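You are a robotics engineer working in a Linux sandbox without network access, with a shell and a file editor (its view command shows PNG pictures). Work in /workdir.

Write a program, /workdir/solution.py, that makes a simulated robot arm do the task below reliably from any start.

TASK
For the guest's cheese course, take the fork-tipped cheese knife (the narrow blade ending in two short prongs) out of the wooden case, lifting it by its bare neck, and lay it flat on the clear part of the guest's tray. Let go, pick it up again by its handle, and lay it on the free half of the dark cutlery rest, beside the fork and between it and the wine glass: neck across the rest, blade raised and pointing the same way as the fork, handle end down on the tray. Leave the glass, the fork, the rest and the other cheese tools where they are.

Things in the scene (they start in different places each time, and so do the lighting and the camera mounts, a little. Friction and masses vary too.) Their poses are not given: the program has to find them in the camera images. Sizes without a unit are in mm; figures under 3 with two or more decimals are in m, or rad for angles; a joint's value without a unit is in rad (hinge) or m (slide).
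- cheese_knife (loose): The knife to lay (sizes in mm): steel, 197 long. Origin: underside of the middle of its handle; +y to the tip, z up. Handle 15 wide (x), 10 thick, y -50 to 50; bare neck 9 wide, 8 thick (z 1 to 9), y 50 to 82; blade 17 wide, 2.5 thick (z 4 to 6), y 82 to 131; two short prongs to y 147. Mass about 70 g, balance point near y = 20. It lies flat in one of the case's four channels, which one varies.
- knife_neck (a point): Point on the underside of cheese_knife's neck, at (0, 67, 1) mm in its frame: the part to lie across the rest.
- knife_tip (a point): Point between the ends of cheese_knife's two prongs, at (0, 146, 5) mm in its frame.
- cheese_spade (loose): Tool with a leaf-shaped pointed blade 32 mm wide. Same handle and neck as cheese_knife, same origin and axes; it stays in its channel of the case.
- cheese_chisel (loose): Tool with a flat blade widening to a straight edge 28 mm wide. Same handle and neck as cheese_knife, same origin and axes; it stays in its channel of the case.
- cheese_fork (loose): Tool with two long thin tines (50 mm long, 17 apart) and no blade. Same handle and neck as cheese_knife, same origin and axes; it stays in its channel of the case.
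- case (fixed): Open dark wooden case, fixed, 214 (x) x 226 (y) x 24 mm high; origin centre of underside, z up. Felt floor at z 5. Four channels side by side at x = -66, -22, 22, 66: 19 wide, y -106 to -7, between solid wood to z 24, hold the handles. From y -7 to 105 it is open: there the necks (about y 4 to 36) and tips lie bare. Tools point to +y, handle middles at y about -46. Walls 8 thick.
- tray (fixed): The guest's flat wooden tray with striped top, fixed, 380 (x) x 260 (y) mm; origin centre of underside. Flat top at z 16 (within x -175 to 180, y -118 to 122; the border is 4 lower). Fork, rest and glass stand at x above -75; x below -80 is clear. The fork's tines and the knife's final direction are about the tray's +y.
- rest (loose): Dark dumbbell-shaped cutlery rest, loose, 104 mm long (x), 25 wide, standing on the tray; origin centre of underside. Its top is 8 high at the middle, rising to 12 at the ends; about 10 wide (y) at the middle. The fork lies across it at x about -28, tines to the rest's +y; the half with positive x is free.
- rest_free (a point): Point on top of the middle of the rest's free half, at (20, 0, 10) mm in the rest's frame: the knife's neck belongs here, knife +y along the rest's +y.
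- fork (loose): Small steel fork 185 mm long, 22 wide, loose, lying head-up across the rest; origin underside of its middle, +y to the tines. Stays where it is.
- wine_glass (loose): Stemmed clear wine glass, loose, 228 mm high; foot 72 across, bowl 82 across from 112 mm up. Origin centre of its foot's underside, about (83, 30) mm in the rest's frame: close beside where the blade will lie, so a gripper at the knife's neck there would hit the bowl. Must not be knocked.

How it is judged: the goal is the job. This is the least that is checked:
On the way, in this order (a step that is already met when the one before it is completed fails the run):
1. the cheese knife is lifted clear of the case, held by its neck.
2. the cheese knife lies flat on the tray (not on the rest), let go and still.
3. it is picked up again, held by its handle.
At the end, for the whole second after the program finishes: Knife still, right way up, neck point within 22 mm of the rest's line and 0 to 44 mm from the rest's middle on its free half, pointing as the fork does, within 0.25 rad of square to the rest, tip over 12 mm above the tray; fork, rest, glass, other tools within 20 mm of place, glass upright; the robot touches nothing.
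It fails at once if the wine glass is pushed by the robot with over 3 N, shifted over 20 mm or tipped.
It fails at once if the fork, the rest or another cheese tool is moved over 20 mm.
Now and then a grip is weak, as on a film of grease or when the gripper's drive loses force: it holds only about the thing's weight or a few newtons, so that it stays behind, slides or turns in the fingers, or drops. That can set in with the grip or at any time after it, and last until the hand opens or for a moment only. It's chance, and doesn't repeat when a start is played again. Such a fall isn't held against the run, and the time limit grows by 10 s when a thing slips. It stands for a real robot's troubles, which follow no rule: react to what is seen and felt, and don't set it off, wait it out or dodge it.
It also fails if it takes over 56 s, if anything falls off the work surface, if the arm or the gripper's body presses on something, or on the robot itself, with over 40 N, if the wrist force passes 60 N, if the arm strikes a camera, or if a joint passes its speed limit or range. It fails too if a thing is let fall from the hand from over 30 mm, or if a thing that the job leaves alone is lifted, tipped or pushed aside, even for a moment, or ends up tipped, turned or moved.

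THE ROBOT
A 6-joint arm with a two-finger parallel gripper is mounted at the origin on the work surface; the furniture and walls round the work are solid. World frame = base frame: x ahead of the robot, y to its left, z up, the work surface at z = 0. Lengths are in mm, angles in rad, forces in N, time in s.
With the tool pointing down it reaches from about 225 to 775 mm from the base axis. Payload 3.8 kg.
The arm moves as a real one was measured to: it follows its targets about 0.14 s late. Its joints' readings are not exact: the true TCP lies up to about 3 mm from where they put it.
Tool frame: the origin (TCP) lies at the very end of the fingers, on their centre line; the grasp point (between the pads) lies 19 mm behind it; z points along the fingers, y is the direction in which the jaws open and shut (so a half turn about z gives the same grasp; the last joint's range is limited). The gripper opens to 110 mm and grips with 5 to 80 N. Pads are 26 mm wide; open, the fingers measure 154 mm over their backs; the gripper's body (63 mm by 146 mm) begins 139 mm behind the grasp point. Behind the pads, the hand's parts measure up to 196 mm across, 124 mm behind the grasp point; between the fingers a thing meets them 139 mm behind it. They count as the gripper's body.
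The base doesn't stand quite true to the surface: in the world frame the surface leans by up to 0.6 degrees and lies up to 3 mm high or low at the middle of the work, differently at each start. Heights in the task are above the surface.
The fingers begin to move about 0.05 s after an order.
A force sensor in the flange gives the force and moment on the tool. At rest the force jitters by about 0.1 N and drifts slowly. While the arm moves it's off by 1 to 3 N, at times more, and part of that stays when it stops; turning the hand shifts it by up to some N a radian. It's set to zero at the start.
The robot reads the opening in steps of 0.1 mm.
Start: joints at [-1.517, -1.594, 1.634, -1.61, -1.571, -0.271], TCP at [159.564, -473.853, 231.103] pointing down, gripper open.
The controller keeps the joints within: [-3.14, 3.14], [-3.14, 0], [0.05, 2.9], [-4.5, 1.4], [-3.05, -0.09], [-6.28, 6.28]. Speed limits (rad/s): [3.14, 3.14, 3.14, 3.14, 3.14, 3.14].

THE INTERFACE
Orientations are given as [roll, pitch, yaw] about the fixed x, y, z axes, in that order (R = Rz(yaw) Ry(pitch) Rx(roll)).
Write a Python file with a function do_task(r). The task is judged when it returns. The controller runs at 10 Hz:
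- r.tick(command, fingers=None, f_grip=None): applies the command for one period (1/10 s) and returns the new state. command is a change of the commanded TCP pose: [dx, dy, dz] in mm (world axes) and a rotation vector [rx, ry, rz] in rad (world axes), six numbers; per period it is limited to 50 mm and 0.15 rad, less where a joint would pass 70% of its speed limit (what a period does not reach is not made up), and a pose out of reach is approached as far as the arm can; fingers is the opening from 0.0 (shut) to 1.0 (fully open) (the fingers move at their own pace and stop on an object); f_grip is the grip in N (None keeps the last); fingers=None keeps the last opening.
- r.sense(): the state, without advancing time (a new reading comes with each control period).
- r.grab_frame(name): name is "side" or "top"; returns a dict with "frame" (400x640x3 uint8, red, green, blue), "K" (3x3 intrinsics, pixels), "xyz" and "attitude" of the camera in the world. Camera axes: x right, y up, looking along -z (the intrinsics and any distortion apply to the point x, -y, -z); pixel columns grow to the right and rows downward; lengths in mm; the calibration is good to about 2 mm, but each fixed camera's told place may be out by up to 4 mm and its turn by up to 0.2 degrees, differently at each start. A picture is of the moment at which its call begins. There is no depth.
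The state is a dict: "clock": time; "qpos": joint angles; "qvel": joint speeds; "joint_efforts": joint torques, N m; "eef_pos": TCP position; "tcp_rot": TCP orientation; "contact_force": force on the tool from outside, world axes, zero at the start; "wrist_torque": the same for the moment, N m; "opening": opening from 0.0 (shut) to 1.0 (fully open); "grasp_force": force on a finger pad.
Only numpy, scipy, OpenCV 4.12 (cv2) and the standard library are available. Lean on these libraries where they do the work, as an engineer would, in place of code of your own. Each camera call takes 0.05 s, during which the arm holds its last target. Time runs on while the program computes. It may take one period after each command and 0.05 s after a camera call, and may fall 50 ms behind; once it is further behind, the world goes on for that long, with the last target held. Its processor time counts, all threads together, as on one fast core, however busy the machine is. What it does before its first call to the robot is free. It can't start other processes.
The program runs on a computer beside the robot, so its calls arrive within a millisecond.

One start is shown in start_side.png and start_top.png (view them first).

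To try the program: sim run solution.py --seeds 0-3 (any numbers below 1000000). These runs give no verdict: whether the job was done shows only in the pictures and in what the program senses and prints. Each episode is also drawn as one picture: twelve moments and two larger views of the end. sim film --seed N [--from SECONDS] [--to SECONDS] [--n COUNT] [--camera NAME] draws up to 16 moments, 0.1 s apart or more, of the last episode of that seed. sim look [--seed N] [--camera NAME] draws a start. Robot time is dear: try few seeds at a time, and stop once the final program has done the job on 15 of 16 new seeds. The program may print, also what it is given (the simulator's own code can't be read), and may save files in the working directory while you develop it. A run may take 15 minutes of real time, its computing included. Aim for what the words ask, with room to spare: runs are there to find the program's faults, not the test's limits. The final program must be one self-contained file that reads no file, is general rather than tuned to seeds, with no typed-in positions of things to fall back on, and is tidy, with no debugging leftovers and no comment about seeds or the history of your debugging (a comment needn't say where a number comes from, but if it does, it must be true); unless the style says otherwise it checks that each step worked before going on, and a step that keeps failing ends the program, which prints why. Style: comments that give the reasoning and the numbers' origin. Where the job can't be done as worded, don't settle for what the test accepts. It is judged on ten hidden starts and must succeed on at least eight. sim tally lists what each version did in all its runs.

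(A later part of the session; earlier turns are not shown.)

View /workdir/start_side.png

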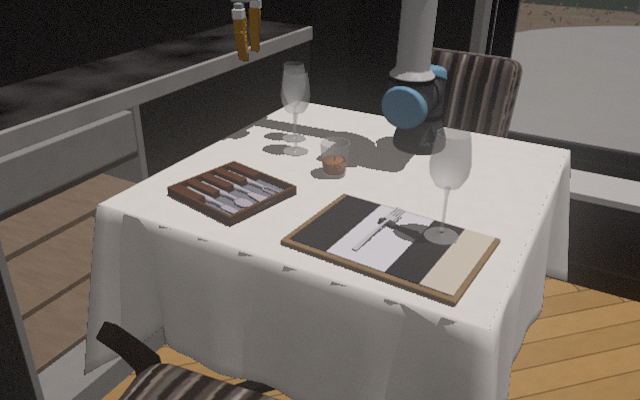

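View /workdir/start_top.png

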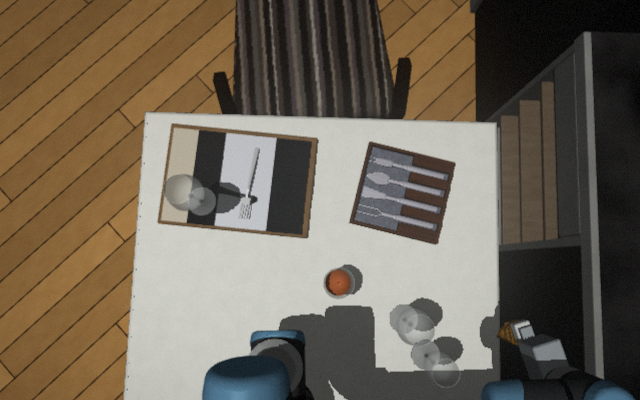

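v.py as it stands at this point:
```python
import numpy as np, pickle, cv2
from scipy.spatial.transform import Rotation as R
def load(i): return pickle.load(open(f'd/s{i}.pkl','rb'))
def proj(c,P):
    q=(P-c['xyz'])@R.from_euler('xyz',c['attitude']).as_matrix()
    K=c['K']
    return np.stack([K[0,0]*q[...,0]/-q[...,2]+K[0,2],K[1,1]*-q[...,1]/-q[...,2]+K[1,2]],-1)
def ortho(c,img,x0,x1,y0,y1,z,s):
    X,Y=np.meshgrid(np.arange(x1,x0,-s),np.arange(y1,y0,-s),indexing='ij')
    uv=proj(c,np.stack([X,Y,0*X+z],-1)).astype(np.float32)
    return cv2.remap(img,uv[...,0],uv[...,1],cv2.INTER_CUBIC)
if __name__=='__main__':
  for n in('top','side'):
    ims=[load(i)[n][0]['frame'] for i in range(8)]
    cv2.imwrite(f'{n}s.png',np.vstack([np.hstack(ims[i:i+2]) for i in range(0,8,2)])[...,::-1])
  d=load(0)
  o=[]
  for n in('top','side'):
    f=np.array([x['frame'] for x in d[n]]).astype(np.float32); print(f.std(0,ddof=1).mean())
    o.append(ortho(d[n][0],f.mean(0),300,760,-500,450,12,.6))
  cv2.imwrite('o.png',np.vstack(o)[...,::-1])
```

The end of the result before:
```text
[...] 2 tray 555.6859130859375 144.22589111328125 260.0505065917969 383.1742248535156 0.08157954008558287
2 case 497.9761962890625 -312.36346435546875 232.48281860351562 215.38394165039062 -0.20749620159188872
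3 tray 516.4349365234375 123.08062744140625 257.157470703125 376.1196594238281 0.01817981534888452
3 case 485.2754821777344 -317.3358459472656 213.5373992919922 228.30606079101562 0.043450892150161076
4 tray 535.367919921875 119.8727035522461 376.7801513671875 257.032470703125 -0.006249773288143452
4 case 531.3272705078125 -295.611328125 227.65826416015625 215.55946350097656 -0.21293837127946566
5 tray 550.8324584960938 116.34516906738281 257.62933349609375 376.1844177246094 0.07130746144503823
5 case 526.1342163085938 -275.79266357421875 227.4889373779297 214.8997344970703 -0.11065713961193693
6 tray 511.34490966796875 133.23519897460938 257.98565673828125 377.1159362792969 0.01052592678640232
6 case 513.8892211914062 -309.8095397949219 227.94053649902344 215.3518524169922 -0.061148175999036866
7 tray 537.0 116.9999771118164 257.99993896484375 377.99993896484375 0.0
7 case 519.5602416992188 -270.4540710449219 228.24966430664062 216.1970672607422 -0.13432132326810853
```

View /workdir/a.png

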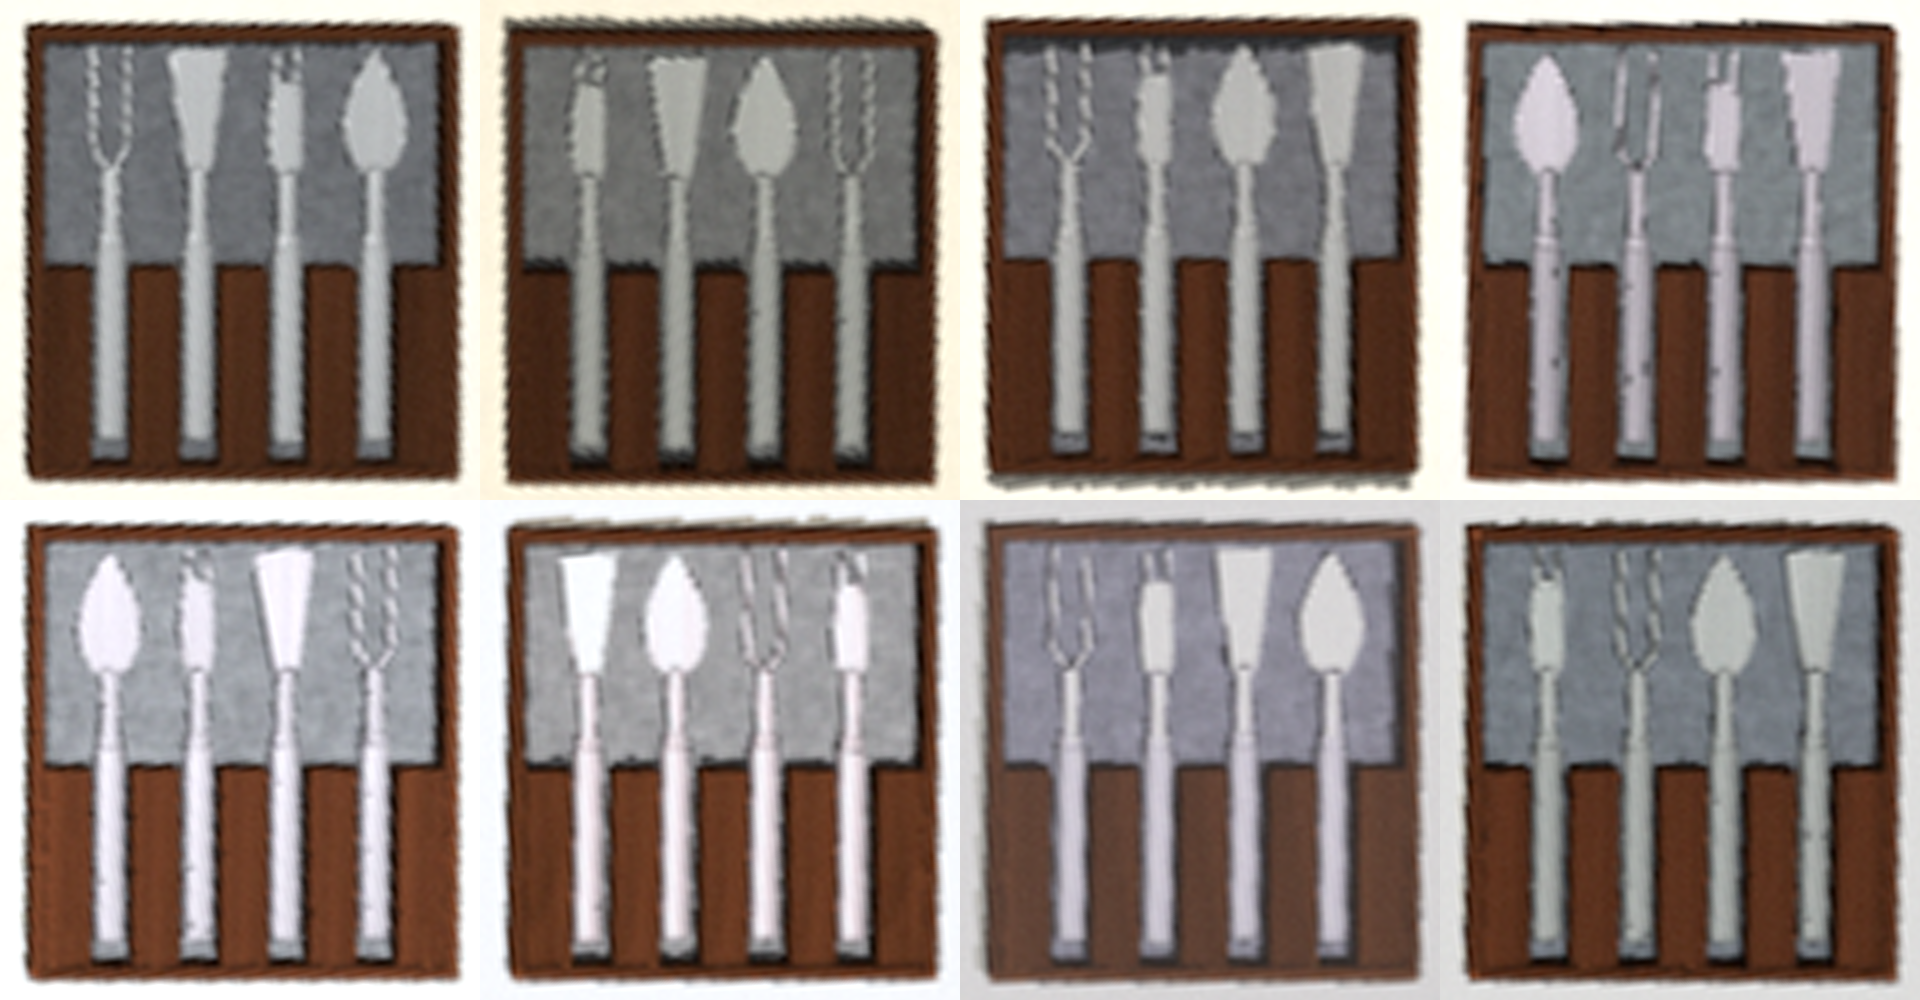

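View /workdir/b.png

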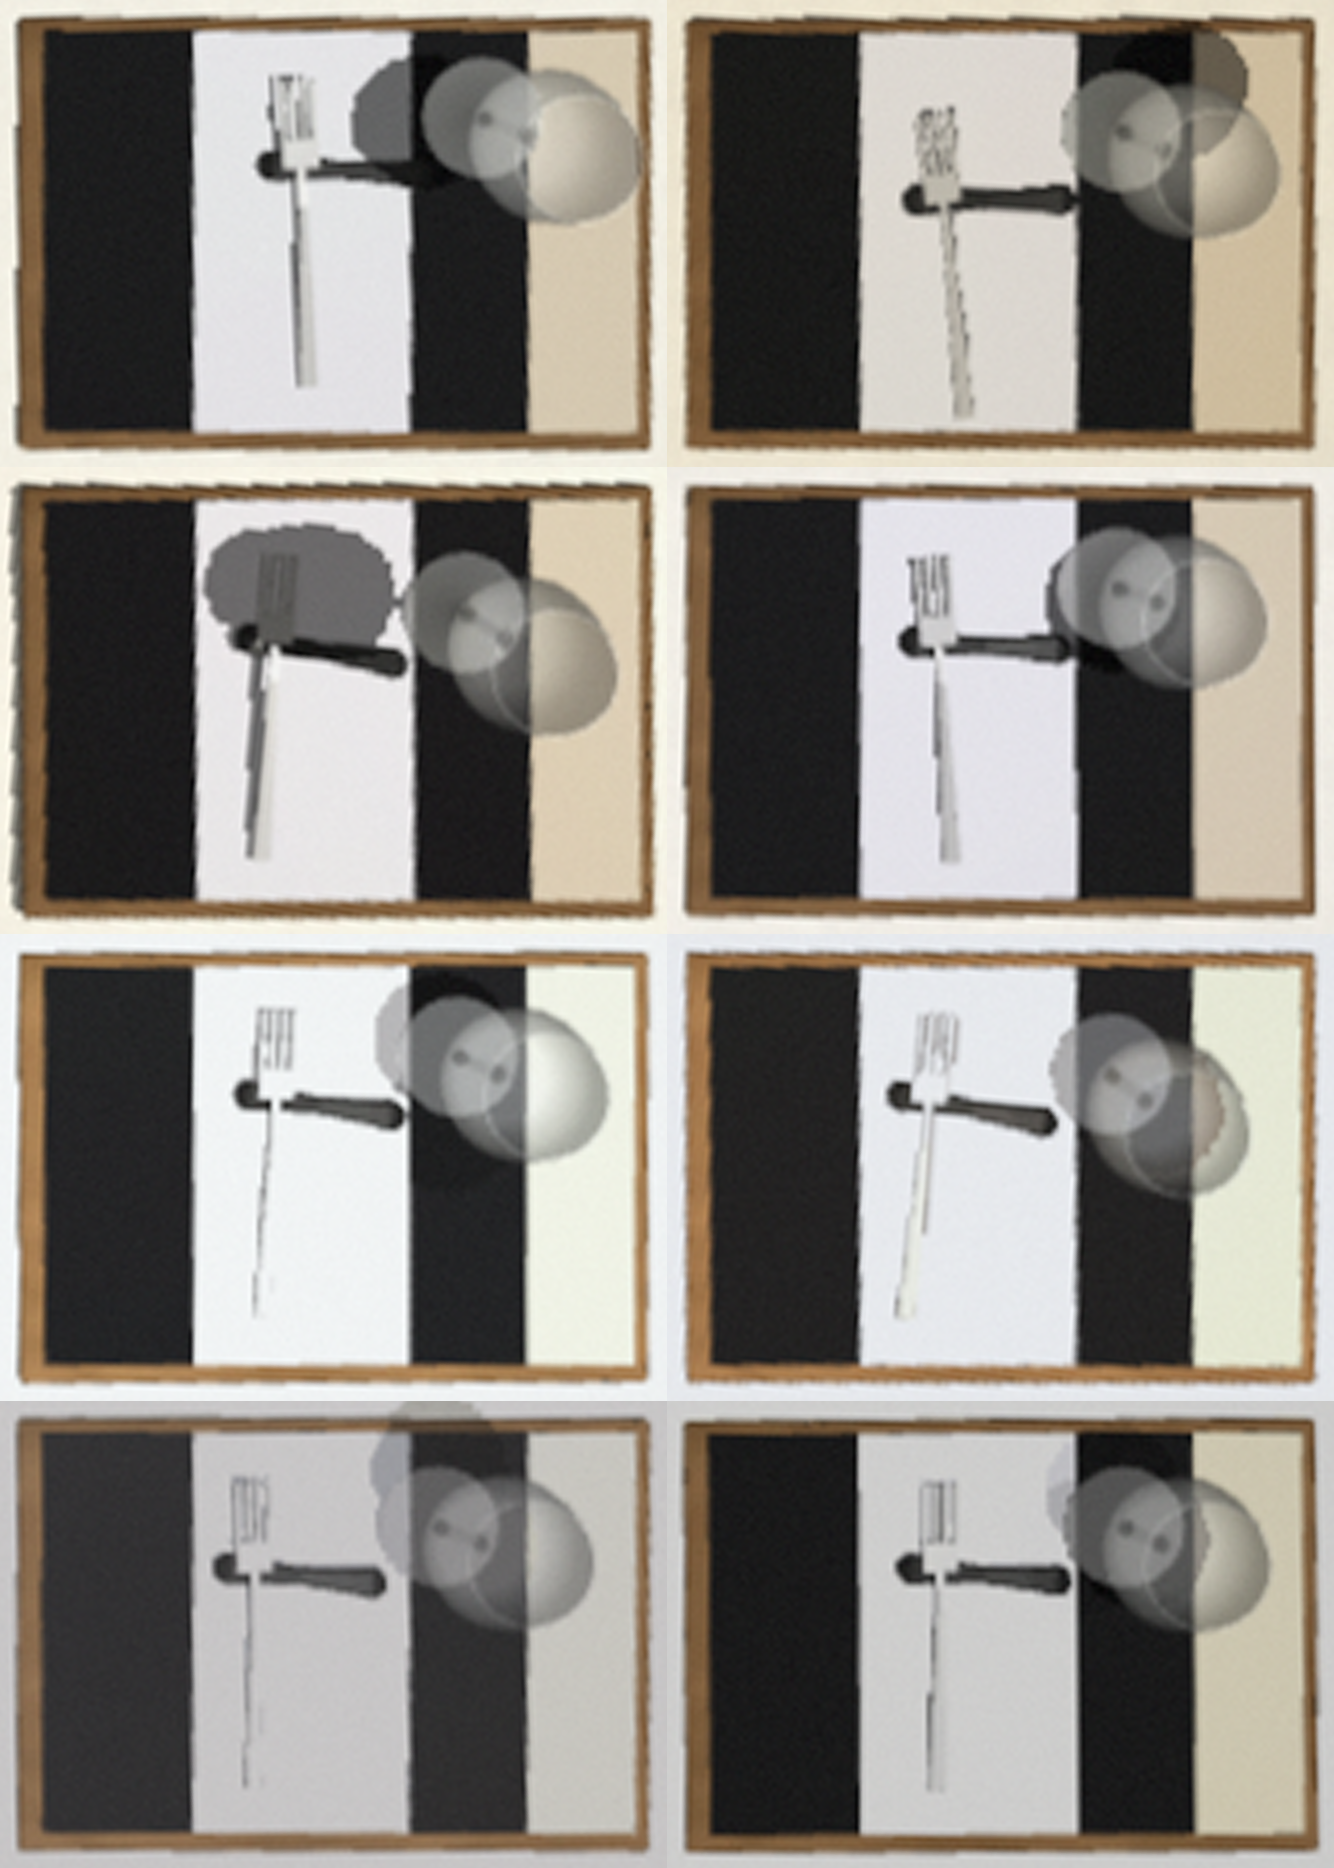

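```bash
cd /workdir; cat > exp1.py <<'E'
import numpy as np, pickle
from scipy.spatial.transform import Rotation as R
def do_task(r):
    s=r.sense(); P=s['eef_pos'].copy(); Q=R.from_euler('xyz',s['tcp_rot']); log=[]; shots=[]
    def step(p,q,**k):
        nonlocal P,Q
        s=r.tick(np.r_[p-P,(q*Q.inv()).as_rotvec()],**k); P,Q=p,q
        log.append(np.r_[s['clock'],P,s['eef_pos'],s['contact_force'],s['wrist_torque'],s['opening']*110,s['grasp_force']]); return s
    def move(p,yaw,n,**k):
        p=np.array(p,float);q=R.from_euler('xyz',[np.pi,0,yaw]);p0,q0=P,Q;v=(q*q0.inv()).as_rotvec()
        for i in range(1,n+1):
            u=i/n;u=u*u*(3-2*u);step(p0+(p-p0)*u,R.from_rotvec(v*u)*q0,**k)
    def wait(n,**k):
        for i in range(n): step(P,Q,**k)
    def shot(): wait(5); shots.append((r.sense(),r.grab_frame('top'),r.grab_frame('side')))
    shot()
    move([260,-480,300],1.7,8);move([520,-312,150],1.57,15,fingers=0.);
    move([520,-312,45],1.57-.245,8);shot()
    wait(3,fingers=.2);shot()
    move([600,-120,60],1.57,12,fingers=0);shot()
    move([660,-120,20],1.57,8)
    wait(4)
    for v in (.5,1.):
        f0=r.sense()['contact_force'].copy()
        for i in range(60):
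            s=step(P-[0,0,v],Q)
            if s['contact_force'][2]-f0[2]>3: break
        wait(5); move(P+[0,0,8],1.57,3);wait(4)
    move([660,-120,120],1.57,8)
    move([660,-20,120],2.09,8,fingers=0);shot();wait(4,fingers=.3);shot()
    move([660,-20,120],2.09+1.57,16,fingers=0);shot();wait(4,fingers=.3);shot()
    pickle.dump((np.array(log),shots),open('/workdir/d/e1.pkl','wb'))
E
sim run exp1.py --seeds 0; cat > v3.py <<'E'
from v import *
np.set_printoptions(precision=2,suppress=True,linewidth=200,threshold=100000)
L,S=pickle.load(open('d/e1.pkl','rb'))
L[:,10:13]*=1000
print(L[:175])
rows=[]
for n in (1,2):
  o=[]
  for sh in S:
    c=sh[n];uv=proj(c,sh[0]['eef_pos']);k=6
    M=np.array([[k,0,200-k*uv[0]],[0,k,(330 if n==2 else 200)-k*uv[1]]])
    im=cv2.warpAffine(c['frame'],M,(400,400),flags=cv2.INTER_CUBIC);cv2.circle(im,(200,330 if n==2 else 200),3,(255,0,0),-1);o.append(im)
  rows+= [np.hstack(o[:4]),np.hstack(o[4:])]
cv2.imwrite('a.png',np.vstack(rows)[...,::-1])
E
python3 v3.py
```

View /workdir/a.png

```text
seed 0: ran (23.0 s)
  peaks (forces smoothed over 0.04 s; joint_speed as a share of its limit): {'wrist_N': 14.66, 'joint_speed': 0.46}
seed 0 drawn, picture: /workdir/pics/film_9_0.png
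1 run
[[   0.1   159.56 -473.85  231.1   159.57 -473.86  231.1    -0.     -0.12    0.02   -2.28    1.12   -4.86  109.99    0.  ]
 [   0.2   159.56 -473.85  231.1   159.56 -473.85  231.1    -0.2    -0.06   -0.23    0.25   -3.77   13.12  109.99    0.  ]
 [   0.3   159.56 -473.85  231.1   159.57 -473.85  231.1    -0.09   -0.02   -0.06   -4.96    1.53   15.81  109.99    0.  ]
 [   0.4   159.56 -473.85  231.1   159.56 -473.85  231.1     0.05    0.05    0.06  -15.72   -6.2   -17.94  109.99    0.  ]
 [   0.5   159.56 -473.85  231.1   159.57 -473.85  231.1     0.     -0.1    -0.03   -8.66    0.77    1.76  109.99    0.  ]
 [   0.7   163.88 -474.11  234.06  160.11 -473.83  231.42   -1.03    0.06   -0.6    -0.19   88.32    9.92  109.99    0.  ]
 [   0.8   175.26 -474.81  241.87  163.79 -474.05  233.97   -1.45    0.74   -1.1    25.76  160.91   -0.4   109.99    0.  ]
 [   0.9   191.34 -475.79  252.9   172.94 -474.73  240.27   -1.09    0.21   -1.37   14.79  119.46    3.55  109.99    0.  ]
 [   1.    209.78 -476.92  265.55  187.   -475.76  250.02   -0.52    0.32   -1.41   -6.18  102.74   -2.57  109.99    0.  ]
 [   1.1   228.22 -478.05  278.2   204.07 -476.95  261.79    0.19    0.09   -0.87   -6.69   -0.68    8.08  109.99    0.  ]
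 [   1.2   244.31 -479.04  289.23  221.9  -478.1   274.06    1.66    0.69   -0.78    3.63  -79.15   -2.81  109.99    0.  ]
 [   1.3   255.68 -479.74  297.04  238.17 -479.06  285.21    0.3    -0.28    0.12   -6.48 -101.23   -4.64  109.99    0.  ]
 [   1.4   260.   -480.    300.    250.51 -479.71  293.59    1.99    1.23   -0.52   14.41 -211.62  -18.01  109.99    0.  ]
 [   1.5   263.31 -477.86  298.09  257.57 -479.75  297.93    1.49    0.13    0.17  -44.29 -128.33   -0.58  100.89    0.  ]
 [   1.6   272.63 -471.84  292.71  262.65 -477.98  297.6     0.65    0.14   -0.02  -80.02   44.68   -5.7    64.73    0.  ]
 [   1.7   287.04 -462.53  284.4   270.82 -473.14  293.54   -0.17   -1.2     0.24 -122.84  103.42    5.09   23.52    0.  ]
 [   1.8   305.61 -450.53  273.69  283.62 -465.11  286.38    0.32   -1.13   -0.05 -105.69   73.19    5.76    2.91    0.  ]
 [   1.9   327.41 -436.44  261.11  300.73 -454.26  276.62    1.16   -1.37    0.14 -104.59   55.6    -4.44    0.51    0.  ]
 [   2.    351.52 -420.86  247.2   321.32 -441.15  264.82    0.46   -0.65   -0.38  -61.84   41.26    6.65    0.51    0.  ]
 [   2.1   377.02 -404.39  232.49  344.5  -426.33  251.5     0.64   -0.79    0.2   -64.32   -4.08    5.76    0.51    0.  ]
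 [   2.2   402.98 -387.61  217.51  369.33 -410.39  237.16   -0.07   -0.2    -0.15  -12.64  -14.39    9.65    0.51    0.  ]
 [   2.3   428.48 -371.14  202.8   394.89 -393.9   222.46    1.31    0.56    0.16    7.98  -47.59   13.3     0.51    0.  ]
 [   2.4   452.59 -355.56  188.89  420.27 -377.45  207.82    1.82   -0.32   -1.12    0.89  -93.89    1.53    0.51    0.  ]
 [   2.5   474.39 -341.47  176.31  444.57 -361.68  193.85    1.85   -0.57   -0.96   -4.94 -138.37    2.62    0.51    0.  ]
 [   2.6   492.96 -329.47  165.6   466.78 -347.08  180.89    1.94   -1.04   -1.     18.72 -147.23    8.05    0.51    0.  ]
 [   2.7   507.37 -320.16  157.29  486.08 -334.39  169.69    2.23    0.03   -1.61   27.54 -154.75    4.79    0.51    0.  ]
 [   2.8   516.69 -314.14  151.91  501.52 -324.15  160.67    3.17   -0.7    -1.32   39.64 -200.4    -1.06    0.51    0.  ]
 [   2.9   520.   -312.    150.    512.19 -317.02  154.4     3.48   -0.43   -0.58   61.26 -224.4     6.85    0.51    0.  ]
 [   3.    520.   -312.    145.49  517.7  -313.46  150.76    2.64   -0.79   -0.32   50.05 -184.99  -15.66    0.51    0.  ]
 [   3.1   520.   -312.    133.59  519.57 -312.43  145.96    2.98   -0.22    0.87  -14.11 -131.9     4.57    0.51    0.  ]
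 [   3.2   520.   -312.    116.78  520.12 -312.29  136.19    1.97   -1.16    0.67  -44.7   -91.73   -1.47    0.51    0.  ]
 [   3.3   520.   -312.     97.5   520.26 -312.28  121.34    2.4    -1.17   -0.42  -41.06  -88.59   -7.48    0.51    0.  ]
 [   3.4   520.   -312.     78.22  520.26 -312.25  103.35    1.93   -1.28    0.49  -34.61  -78.33    5.98    0.51    0.  ]
 [   3.5   520.   -312.     61.41  520.22 -312.2    84.66    3.5    -0.68   -0.8   -42.41 -110.55  -27.3     0.51    0.  ]
 [   3.6   520.   -312.     49.51  520.08 -312.09   67.61    2.79   -2.06   -1.93  -86.31 -111.93   17.22    0.51    0.  ]
 [   3.7   520.   -312.     45.    519.92 -311.94   54.78    3.55   -1.75   -1.09  -53.82 -133.66    3.69    0.51    0.  ]
 [   3.8   520.   -312.     45.    519.85 -311.88   47.81    3.73   -2.33   -0.65  -96.48 -120.11    3.45    0.51    0.  ]
 [   3.9   520.   -312.     45.    519.91 -311.93   45.62    3.69   -2.34   -0.4   -63.78 -122.76   -7.52    0.51    0.  ]
 [   4.    520.   -312.     45.    519.97 -311.99   45.14    3.06   -1.59    0.03  -63.28 -100.14   -1.42    0.51    0.  ]
 [   4.1   520.   -312.     45.    519.99 -312.     45.04    3.28   -1.71    0.05  -77.01 -118.39   -4.31    0.51    0.  ]
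 [   4.2   520.   -312.     45.    520.   -312.     45.01    3.33   -1.47    0.2   -49.91 -111.55   -2.75    0.51    0.  ]
 [   4.4   520.   -312.     45.    520.   -312.01   45.      3.27   -1.51    0.23  -50.18 -109.2     3.66    9.48    0.  ]
 [   4.5   520.   -312.     45.    520.   -312.     45.      3.52   -1.54    0.14  -64.13 -113.64  -15.05   20.48    0.  ]
 [   4.6   520.   -312.     45.    520.   -312.01   45.01    3.49   -1.45   -0.01  -79.98 -118.42   -0.07   21.87    0.  ]
 [   4.7   520.   -312.     45.    520.01 -312.01   45.      3.31   -1.39    0.11  -63.9  -119.58  -15.88   22.      0.  ]
 [   4.8   520.   -312.     45.    520.   -312.01   45.01    3.51   -1.48   -0.05  -59.38 -131.89   -5.1    22.      0.  ]
 [   4.9   520.   -312.     45.    520.   -312.01   45.01    3.45   -1.47   -0.04  -66.52 -116.71  -13.28   22.      0.  ]
 [   5.    520.   -312.     45.    520.   -312.01   45.01    3.29   -1.48    0.14  -62.21 -127.37   -2.68   22.      0.  ]
 [   5.1   520.   -312.     45.    520.01 -312.01   45.01    3.4    -1.61   -0.03  -58.48 -129.03    1.08   22.      0.  ]
 [   5.3   521.57 -308.22   45.3   520.18 -311.56   45.03    3.68   -1.86   -0.45 -131.5   -95.55   -2.06   12.9     0.  ]
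 [   5.4   525.93 -297.78   46.11  521.54 -308.3    45.27    3.05   -2.6    -1.06 -222.17  -78.92    5.92    1.52    0.  ]
 [   5.5   532.5  -282.     47.34  525.12 -299.83   45.92    2.83   -3.2    -0.89 -213.87  -70.89    1.87    0.51    0.  ]
 [   5.6   540.74 -262.22   48.89  530.96 -286.03   47.      2.72   -2.01    0.09 -168.16  -74.73   -0.29    0.51    0.  ]
 [   5.7   550.09 -239.78   50.64  538.64 -267.91   48.44    3.39   -2.6    -0.51 -155.58 -113.2     6.08    0.51    0.  ]
 [   5.8   560.   -216.     52.5   547.59 -246.7    50.1     2.92   -1.84   -0.37  -84.98  -74.12    2.77    0.51    0.  ]
 [   5.9   569.91 -192.22   54.36  557.22 -223.74   51.91    2.21   -3.19    0.58 -101.25  -73.16   -3.19    0.51    0.  ]
 [   6.    579.26 -169.78   56.11  567.02 -200.3    53.77    3.85   -0.36   -0.41  -23.08 -127.15  -13.14    0.51    0.  ]
 [   6.1   587.5  -150.     57.66  576.37 -177.75   55.53    2.82   -0.     -0.     34.5  -117.59   -4.59    0.51    0.  ]
 [   6.2   594.07 -134.22   58.89  584.77 -157.41   57.12    3.03   -0.78   -0.04   36.79 -154.18    8.67    0.51    0.  ]
 [   6.3   598.43 -123.78   59.7   591.65 -140.61   58.42    1.73   -0.46   -0.1   111.16 -122.85  -15.32    0.51    0.  ]
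 [   6.4   600.   -120.     60.    596.5  -128.69   59.35    2.36   -0.29   -0.43  117.91 -148.19    6.52    0.51    0.  ]
 [   6.5   600.   -120.     60.    598.98 -122.53   59.82    1.76   -0.36   -0.08   63.67 -111.84    4.19    0.51    0.  ]
 [   6.6   600.   -120.     60.    599.79 -120.59   59.96    2.     -0.86   -0.18   -8.1   -89.21   15.05    0.51    0.  ]
 [   6.7   600.   -120.     60.    599.95 -120.13   59.99    2.06   -0.39   -0.31  -25.67  -85.51   -3.6     0.51    0.  ]
 [   6.8   600.   -120.     60.    599.99 -120.03   60.      1.78   -0.37   -0.22  -25.    -77.89   -8.64    0.51    0.  ]
 [   6.9   600.   -120.     60.    599.99 -120.03   60.      1.61   -0.56   -0.21  -25.7   -98.07   -3.98    0.51    0.  ]
 [   7.1   602.58 -120.     58.28  600.35 -120.01   59.83    1.36    0.03    0.05  -31.58  -22.42   -6.48    0.51    0.  ]
 [   7.2   609.38 -120.     53.75  602.63 -120.04   58.41    1.6     0.27    0.03   -6.61    6.89   -4.76    0.51    0.  ]
 [   7.3   618.98 -120.     47.34  608.16 -120.06   54.82    1.65   -1.6    -0.27  -66.04   10.17   11.79    0.51    0.  ]
 [   7.4   630.   -120.     40.    616.57 -120.09   49.24    1.74   -0.87    0.56  -54.07  -15.32    5.65    0.51    0.  ]
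 [   7.5   641.02 -120.     32.66  626.76 -120.1    42.44    2.2    -0.07    0.54  -11.77  -67.82  -13.65    0.51    0.  ]
 [   7.6   650.62 -120.     26.25  637.35 -120.09   35.3     2.67   -0.5    -0.79  -21.79 -136.     -9.2     0.51    0.  ]
 [   7.7   657.42 -120.     21.72  646.98 -120.05   28.72    2.39   -0.27   -1.03  -27.93 -145.58    3.61    0.51    0.  ]
 [   7.8   660.   -120.     20.    654.26 -120.01   23.72    2.72   -0.24   -0.59  -30.54 -158.87   -4.74    0.51    0.  ]
 [   7.9   660.   -120.     20.    658.18 -119.98   21.05    2.65   -0.26   -0.21  -16.51 -163.7    -3.62    0.51    0.  ]
 [   8.    660.   -120.     20.    659.5  -119.98   20.17    2.04   -0.75   -0.17  -43.47 -103.69  -11.6     0.51    0.  ]
 [   8.1   660.   -120.     20.    659.87 -119.99   20.02    2.49   -0.26    0.05  -28.09  -94.53   13.99    0.51    0.  ]
 [   8.2   660.   -120.     20.    659.97 -120.     20.01    2.36   -0.61   -0.09  -22.35  -83.39    7.48    0.51    0.  ]
 [   8.3   660.   -120.     19.5   660.01 -120.01   19.96    2.32   -0.58    0.03  -27.91  -80.69   -7.37    0.51    0.  ]
 [   8.4   660.   -120.     19.    660.01 -120.01   19.62    1.94   -0.77    0.2   -18.59  -72.44    0.05    0.51    0.  ]
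 [   8.5   660.   -120.     18.5   660.   -120.01   19.16    2.42   -0.5     0.13  -32.16  -77.35    0.65    0.51    0.  ]
 [   8.6   660.   -120.     18.    660.   -120.01   18.66    2.26   -0.78    0.01  -25.95  -93.79   -9.05    0.51    0.  ]
 [   8.7   660.   -120.     17.5   660.   -120.01   18.16    2.08   -0.68    0.11  -41.08  -57.84   13.45    0.51    0.  ]
 [   8.8   660.   -120.     17.    660.   -120.01   17.66    2.34   -0.67   -0.07  -36.46  -81.97   -8.46    0.51    0.  ]
 [   8.9   660.   -120.     16.5   660.   -120.     17.17    2.01   -0.62   -0.23  -31.44  -87.12   -7.51    0.51    0.  ]
 [   9.    660.   -120.     16.    660.   -120.01   16.67    1.85   -0.94    0.22  -36.84  -79.03   -1.25    0.51    0.  ]
 [   9.1   660.   -120.     15.5   660.   -120.02   16.17    1.56   -0.94   -0.1   -48.51  -66.86   -2.02    0.51    0.  ]
 [   9.2   660.   -120.     15.    660.   -120.     15.67    1.85   -1.13    0.1   -38.6   -51.35    8.27    0.51    0.  ]
 [   9.3   660.   -120.     14.5   660.   -120.     15.16    1.91   -1.05    0.4   -43.18  -83.33    3.31    0.51    0.  ]
 [   9.4   660.   -120.     14.    660.01 -120.01   14.67    2.1    -0.87    0.12  -50.85  -72.75   15.95    0.51    0.  ]
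 [   9.5   660.   -120.     13.5   660.   -120.02   14.17    2.04   -0.91   -0.32  -39.3   -95.9     3.25    0.51    0.  ]
 [   9.6   660.   -120.     13.    660.01 -120.     13.68    2.07   -1.17    0.17  -58.29  -77.21    1.92    0.51    0.  ]
 [   9.7   660.   -120.     12.5   660.   -120.01   13.16    1.96   -1.51   -0.    -62.83  -77.45   14.28    0.51    0.  ]
 [   9.8   660.   -120.     12.    660.   -120.     12.66    2.09   -1.38   -0.03  -64.    -92.87    1.06    0.51    0.  ]
 [   9.9   660.   -120.     11.5   660.01 -120.01   12.17    1.95   -1.31    0.34  -61.31  -59.06   18.03    0.51    0.  ]
 [  10.    660.   -120.     11.    660.   -120.01   11.66    1.97   -1.76    0.37  -62.19  -60.9     1.88    0.51    0.  ]
 [  10.1   660.   -120.     10.5   660.01 -120.01   11.18    1.99   -1.2     0.68  -42.8   -78.01   15.22    0.51    0.  ]
 [  10.2   660.   -120.     10.    660.   -120.01   10.67    2.1    -1.14    0.26  -47.32  -72.12    8.97    0.51    0.  ]
 [  10.3   660.   -120.      9.5   660.   -120.01   10.16    2.4    -1.39    0.46  -48.95  -83.31   13.16    0.51    0.  ]
 [  10.4   660.   -120.      9.    660.   -120.      9.66    2.17   -0.94    0.34  -52.95  -73.38    8.4     0.51    0.  ]
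 [  10.5   660.   -120.      8.5   660.01 -120.01    9.18    2.27   -0.63    0.32  -30.11  -90.3   -13.34    0.51    0.  ]
 [  10.6   660.   -120.      8.    660.   -120.      8.65    2.44   -0.72    0.48  -25.65  -78.73   -8.84    0.51    0.  ]
 [  10.7   660.   -120.      7.5   660.   -120.01    8.17    2.62   -0.75    0.44  -34.3   -72.73   -2.11    0.51    0.  ]
 [  10.8   660.   -120.      7.    660.01 -120.01    7.67    2.07   -0.77    0.43  -24.38  -86.08   -3.37    0.51    0.  ]
 [  10.9   660.   -120.      6.5   660.   -120.01    7.16    2.22   -0.48    0.65  -27.37  -78.32   -1.4     0.51    0.  ]
 [  11.    660.   -120.      6.    660.   -120.      6.65    2.44   -0.46   -0.2   -35.84  -89.29   13.5     0.51    0.  ]
 [  11.1   660.   -120.      5.5   660.01 -120.01    6.18    2.03   -1.01   -0.14  -35.35  -83.51    2.59    0.51    0.  ]
 [  11.2   660.   -120.      5.    660.   -120.      5.67    1.83   -0.67   -0.48  -36.66  -91.64    7.44    0.51    0.  ]
 [  11.3   660.   -120.      4.5   660.01 -120.      5.16    1.45   -0.92   -0.38  -40.66  -60.53   10.11    0.51    0.  ]
 [  11.4   660.   -120.      4.    660.01 -120.01    4.68    1.42   -0.83   -0.29  -49.7   -79.12    2.62    0.51    0.  ]
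 [  11.5   660.   -120.      3.5   660.   -120.01    4.17    1.53   -0.63   -0.86  -39.4   -55.66    9.56    0.51    0.  ]
 [  11.6   660.   -120.      3.    660.   -120.01    3.66    1.62   -0.52   -0.3   -30.33  -64.44  -17.64    0.51    0.  ]
 [  11.7   660.   -120.      2.5   660.01 -120.01    3.18    1.89   -0.68   -0.41  -32.67  -71.25   -2.32    0.51    0.  ]
 [  11.8   660.   -120.      2.    660.01 -120.      2.67    2.42   -0.53    0.01  -37.03  -93.87   -7.6     0.51    0.13]
 [  11.9   660.   -120.      1.5   660.07 -120.04    2.28    2.1    -0.57    1.97   26.76   86.92   -5.64    0.51    1.27]
 [  12.    660.   -120.      1.    660.15 -120.07    1.98    1.18   -0.25    4.58  138.68  385.     -3.92    0.51    2.57]
 [  12.1   660.   -120.      1.    660.23 -120.09    1.75    0.27   -0.14    6.63  210.89  645.88   10.09    0.51    3.65]
 [  12.2   660.   -120.      1.    660.25 -120.1     1.69    0.23    0.09    7.3   248.26  725.49   -5.56    0.51    3.9 ]
 [  12.3   660.   -120.      1.    660.27 -120.1     1.68   -0.1     0.24    7.19  254.36  748.26   12.31    0.51    3.95]
 [  12.4   660.   -120.      1.    660.27 -120.1     1.67   -0.09    0.22    7.5   254.6   750.14  -14.3     0.51    3.96]
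 [  12.5   660.   -120.      1.    660.27 -120.1     1.67    0.11    0.15    7.53  258.88  757.03    2.9     0.51    3.96]
 [  12.6   660.   -120.      3.07  660.18 -120.07    1.84    0.99    0.12    5.05  171.68  518.57   -1.66    0.51    2.78]
 [  12.7   660.   -120.      6.93  660.   -120.      3.      2.45   -0.63   -0.95  -39.27  -90.57  -18.09    0.51    0.  ]
 [  12.8   660.   -120.      9.    660.   -120.      5.71    2.83    0.07   -0.51   -7.17 -117.99  -17.39    0.51    0.  ]
 [  12.9   660.   -120.      9.    660.07 -120.03    7.98    2.32   -0.81   -0.08  -45.29  -87.28    3.23    0.51    0.  ]
 [  13.    660.   -120.      9.    660.06 -120.02    8.79    2.6    -1.2    -0.22  -52.18  -98.74    0.27    0.51    0.  ]
 [  13.1   660.   -120.      9.    660.02 -120.01    8.95    2.66   -1.     -0.46  -50.57 -103.24   13.05    0.51    0.  ]
 [  13.2   660.   -120.      9.    660.   -120.01    8.99    2.66   -1.02   -0.12  -59.    -93.76  -13.48    0.51    0.  ]
 [  13.3   660.   -120.      8.    660.02 -120.02    8.89    2.56   -1.42   -0.45  -68.54  -99.13   -0.28    0.51    0.  ]
 [  13.4   660.   -120.      7.    660.02 -120.02    8.24    1.77   -0.92    0.    -35.75  -70.6     6.84    0.51    0.  ]
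 [  13.5   660.   -120.      6.    660.01 -120.01    7.31    1.56   -0.43    0.04  -26.68  -53.82   -2.78    0.51    0.  ]
 [  13.6   660.   -120.      5.    660.   -120.      6.32    1.87   -0.82   -0.02  -42.4   -89.16   -0.38    0.51    0.  ]
 [  13.7   660.   -120.      4.    660.   -120.01    5.33    2.12   -1.11   -0.27  -41.    -79.95    8.42    0.51    0.  ]
 [  13.8   660.   -120.      3.    660.   -120.01    4.33    2.36   -0.98   -0.03  -25.31 -103.81    3.08    0.51    0.  ]
 [  13.9   660.   -120.      2.    660.   -120.      3.33    1.76   -0.26    0.29  -18.57  -73.4    -4.61    0.51    0.  ]
 [  14.    660.   -120.      1.    660.02 -120.02    2.36    1.55    0.02    2.27   20.74   44.36   -3.06    0.51    1.04]
 [  14.1   660.   -120.      0.    660.2  -120.09    1.73   -0.69    0.6     8.27  243.9   700.25    3.43    0.51    3.94]
 [  14.2   660.   -120.      0.    660.33 -120.13    1.29   -2.26    1.08   12.64  447.77 1328.5     3.91    0.51    6.31]
 [  14.3   660.   -120.      0.    660.4  -120.15    1.18   -2.87    1.26   13.74  488.61 1501.35   -4.19    0.51    6.8 ]
 [  14.4   660.   -120.      0.    660.41 -120.16    1.15   -2.92    1.12   13.78  507.22 1536.65    1.21    0.51    6.89]
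 [  14.5   660.   -120.      0.    660.41 -120.14    1.14   -3.1     1.25   13.92  503.92 1548.03    8.95    0.51    6.91]
 [  14.6   660.   -120.      0.    660.42 -120.15    1.15   -3.02    1.33   14.07  507.34 1543.6   -11.31    0.51    6.91]
 [  14.7   660.   -120.      2.07  660.33 -120.12    1.31   -1.95    0.74   10.65  390.36 1189.75    2.26    0.51    5.35]
 [  14.8   660.   -120.      5.93  660.12 -120.04    2.34    1.23   -0.47    1.21   45.87  164.03    8.8     0.51    0.76]
 [  14.9   660.   -120.      8.    660.01 -120.01    4.76    2.09   -1.02   -0.35  -38.16  -81.12   10.21    0.51    0.  ]
 [  15.    660.   -120.      8.    660.07 -120.03    7.      1.78   -0.62   -0.45  -31.24  -65.28   10.89    0.51    0.  ]
 [  15.1   660.   -120.      8.    660.05 -120.01    7.78    1.95   -0.53   -0.08  -31.6   -78.4     9.2     0.51    0.  ]
 [  15.2   660.   -120.      8.    660.03 -120.01    7.96    1.55   -1.04   -0.12  -46.83  -65.34    7.51    0.51    0.  ]
 [  15.3   660.   -120.      8.    660.01 -120.01    7.99    1.82   -0.95   -0.19  -46.58  -73.93   -0.66    0.51    0.  ]
 [  15.4   660.   -120.     12.81  659.89 -119.96    8.51    1.62   -1.01   -0.92  -41.66  -51.92    8.06    0.51    0.  ]
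 [  15.5   660.   -120.     25.5   659.77 -119.93   12.5     1.79   -1.13   -1.35  -45.29  -43.36   10.07    0.51    0.  ]
 [  15.6   660.   -120.     43.44  659.81 -119.95   22.7     2.52   -1.07   -1.27  -19.14  -91.03    8.58    0.51    0.  ]
 [  15.7   660.   -120.     64.    659.99 -120.01   38.45    2.32   -0.16   -0.33  -16.44  -81.02  -12.42    0.51    0.  ]
 [  15.8   660.   -120.     84.56  660.18 -120.07   57.59    2.18   -0.3    -0.96  -32.    -75.97   -8.52    0.51    0.  ]
 [  15.9   660.   -120.    102.5   660.32 -120.13   77.59    2.47   -0.37   -0.63  -32.69  -98.14   -0.4     0.51    0.  ]
 [  16.    660.   -120.    115.19  660.39 -120.15   95.82    1.94   -0.81    0.92  -36.75  -81.55   -6.61    0.51    0.  ]
 [  16.1   660.   -120.    120.    660.4  -120.15  109.66    2.38   -0.6     0.59  -41.54  -84.16   -2.16    0.51    0.  ]
 [  16.2   660.   -115.7   120.    660.3  -119.63  117.06    2.28   -1.75    0.1  -133.92  -94.51   18.32    0.51    0.  ]
 [  16.3   660.   -104.38  120.    660.14 -115.96  119.34    1.94   -2.38   -0.5  -211.02  -67.43   -8.22    0.51    0.  ]
 [  16.4   660.    -88.36  120.    660.09 -106.78  119.83    0.75   -2.16   -0.38 -182.35  -68.52    5.49    0.51    0.  ]
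 [  16.5   660.    -70.    120.    660.12  -92.7   119.93    1.48   -0.66   -0.24 -100.88  -63.09    3.34    0.51    0.  ]
 [  16.6   660.    -51.64  120.    660.17  -75.63  119.98    0.11   -0.16   -0.16  -18.82  -40.35   -1.05    0.51    0.  ]
 [  16.7   660.    -35.62  120.    660.18  -57.83  120.01   -1.16    1.24   -0.36   63.42    8.     -7.88    0.51    0.  ]
 [  16.8   660.    -24.3   120.    660.16  -41.62  120.03   -0.6     0.9    -0.35   86.81   -2.1    -3.59    0.51    0.  ]
 [  16.9   660.    -20.    120.    660.09  -29.33  120.04   -0.38    0.78   -0.48  155.39   21.25    8.14    0.51    0.  ]
 [  17.    660.    -20.    120.    660.04  -22.72  120.04   -1.61    0.37   -0.09   97.56   38.26   -2.44    0.51    0.  ]
 [  17.1   660.    -20.    120.    660.01  -20.61  120.01   -1.49    0.84    0.4    38.49   46.83  -22.15    0.51    0.  ]
 [  17.2   660.    -20.    120.    660.    -20.14  120.01   -1.87    0.26    0.04   11.71   55.18  -10.38    0.51    0.  ]
 [  17.3   660.    -20.    120.    660.    -20.03  119.99   -2.05    0.09   -0.14    3.02   58.32   -4.14    0.51    0.  ]
 [  17.4   660.    -20.    120.    660.    -20.01  120.     -2.14    0.03   -0.02  -10.09   40.86   -7.38    0.51    0.  ]
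 [  17.6   660.    -20.    120.    660.01  -20.01  120.     -2.02   -0.17   -0.3   -37.4    72.61   -0.59    9.48    0.  ]
 [  17.7   660.    -20.    120.    660.01  -20.    120.     -1.91    0.02   -0.26   -2.47   61.47  -17.08   29.84    0.  ]
 [  17.8   660.    -20.    120.    660.    -20.01  120.     -2.02    0.25   -0.25  -10.01   63.92   -0.34   32.62    0.  ]
 [  17.9   660.    -20.    120.    660.01  -20.01  120.01   -2.08    0.06   -0.14   -7.88   69.43   -6.77   33.      0.  ]
 [  18.    660.    -20.    120.    660.    -20.01  120.     -1.9     0.13   -0.09   -2.39   52.68   -2.17   33.      0.  ]]
```

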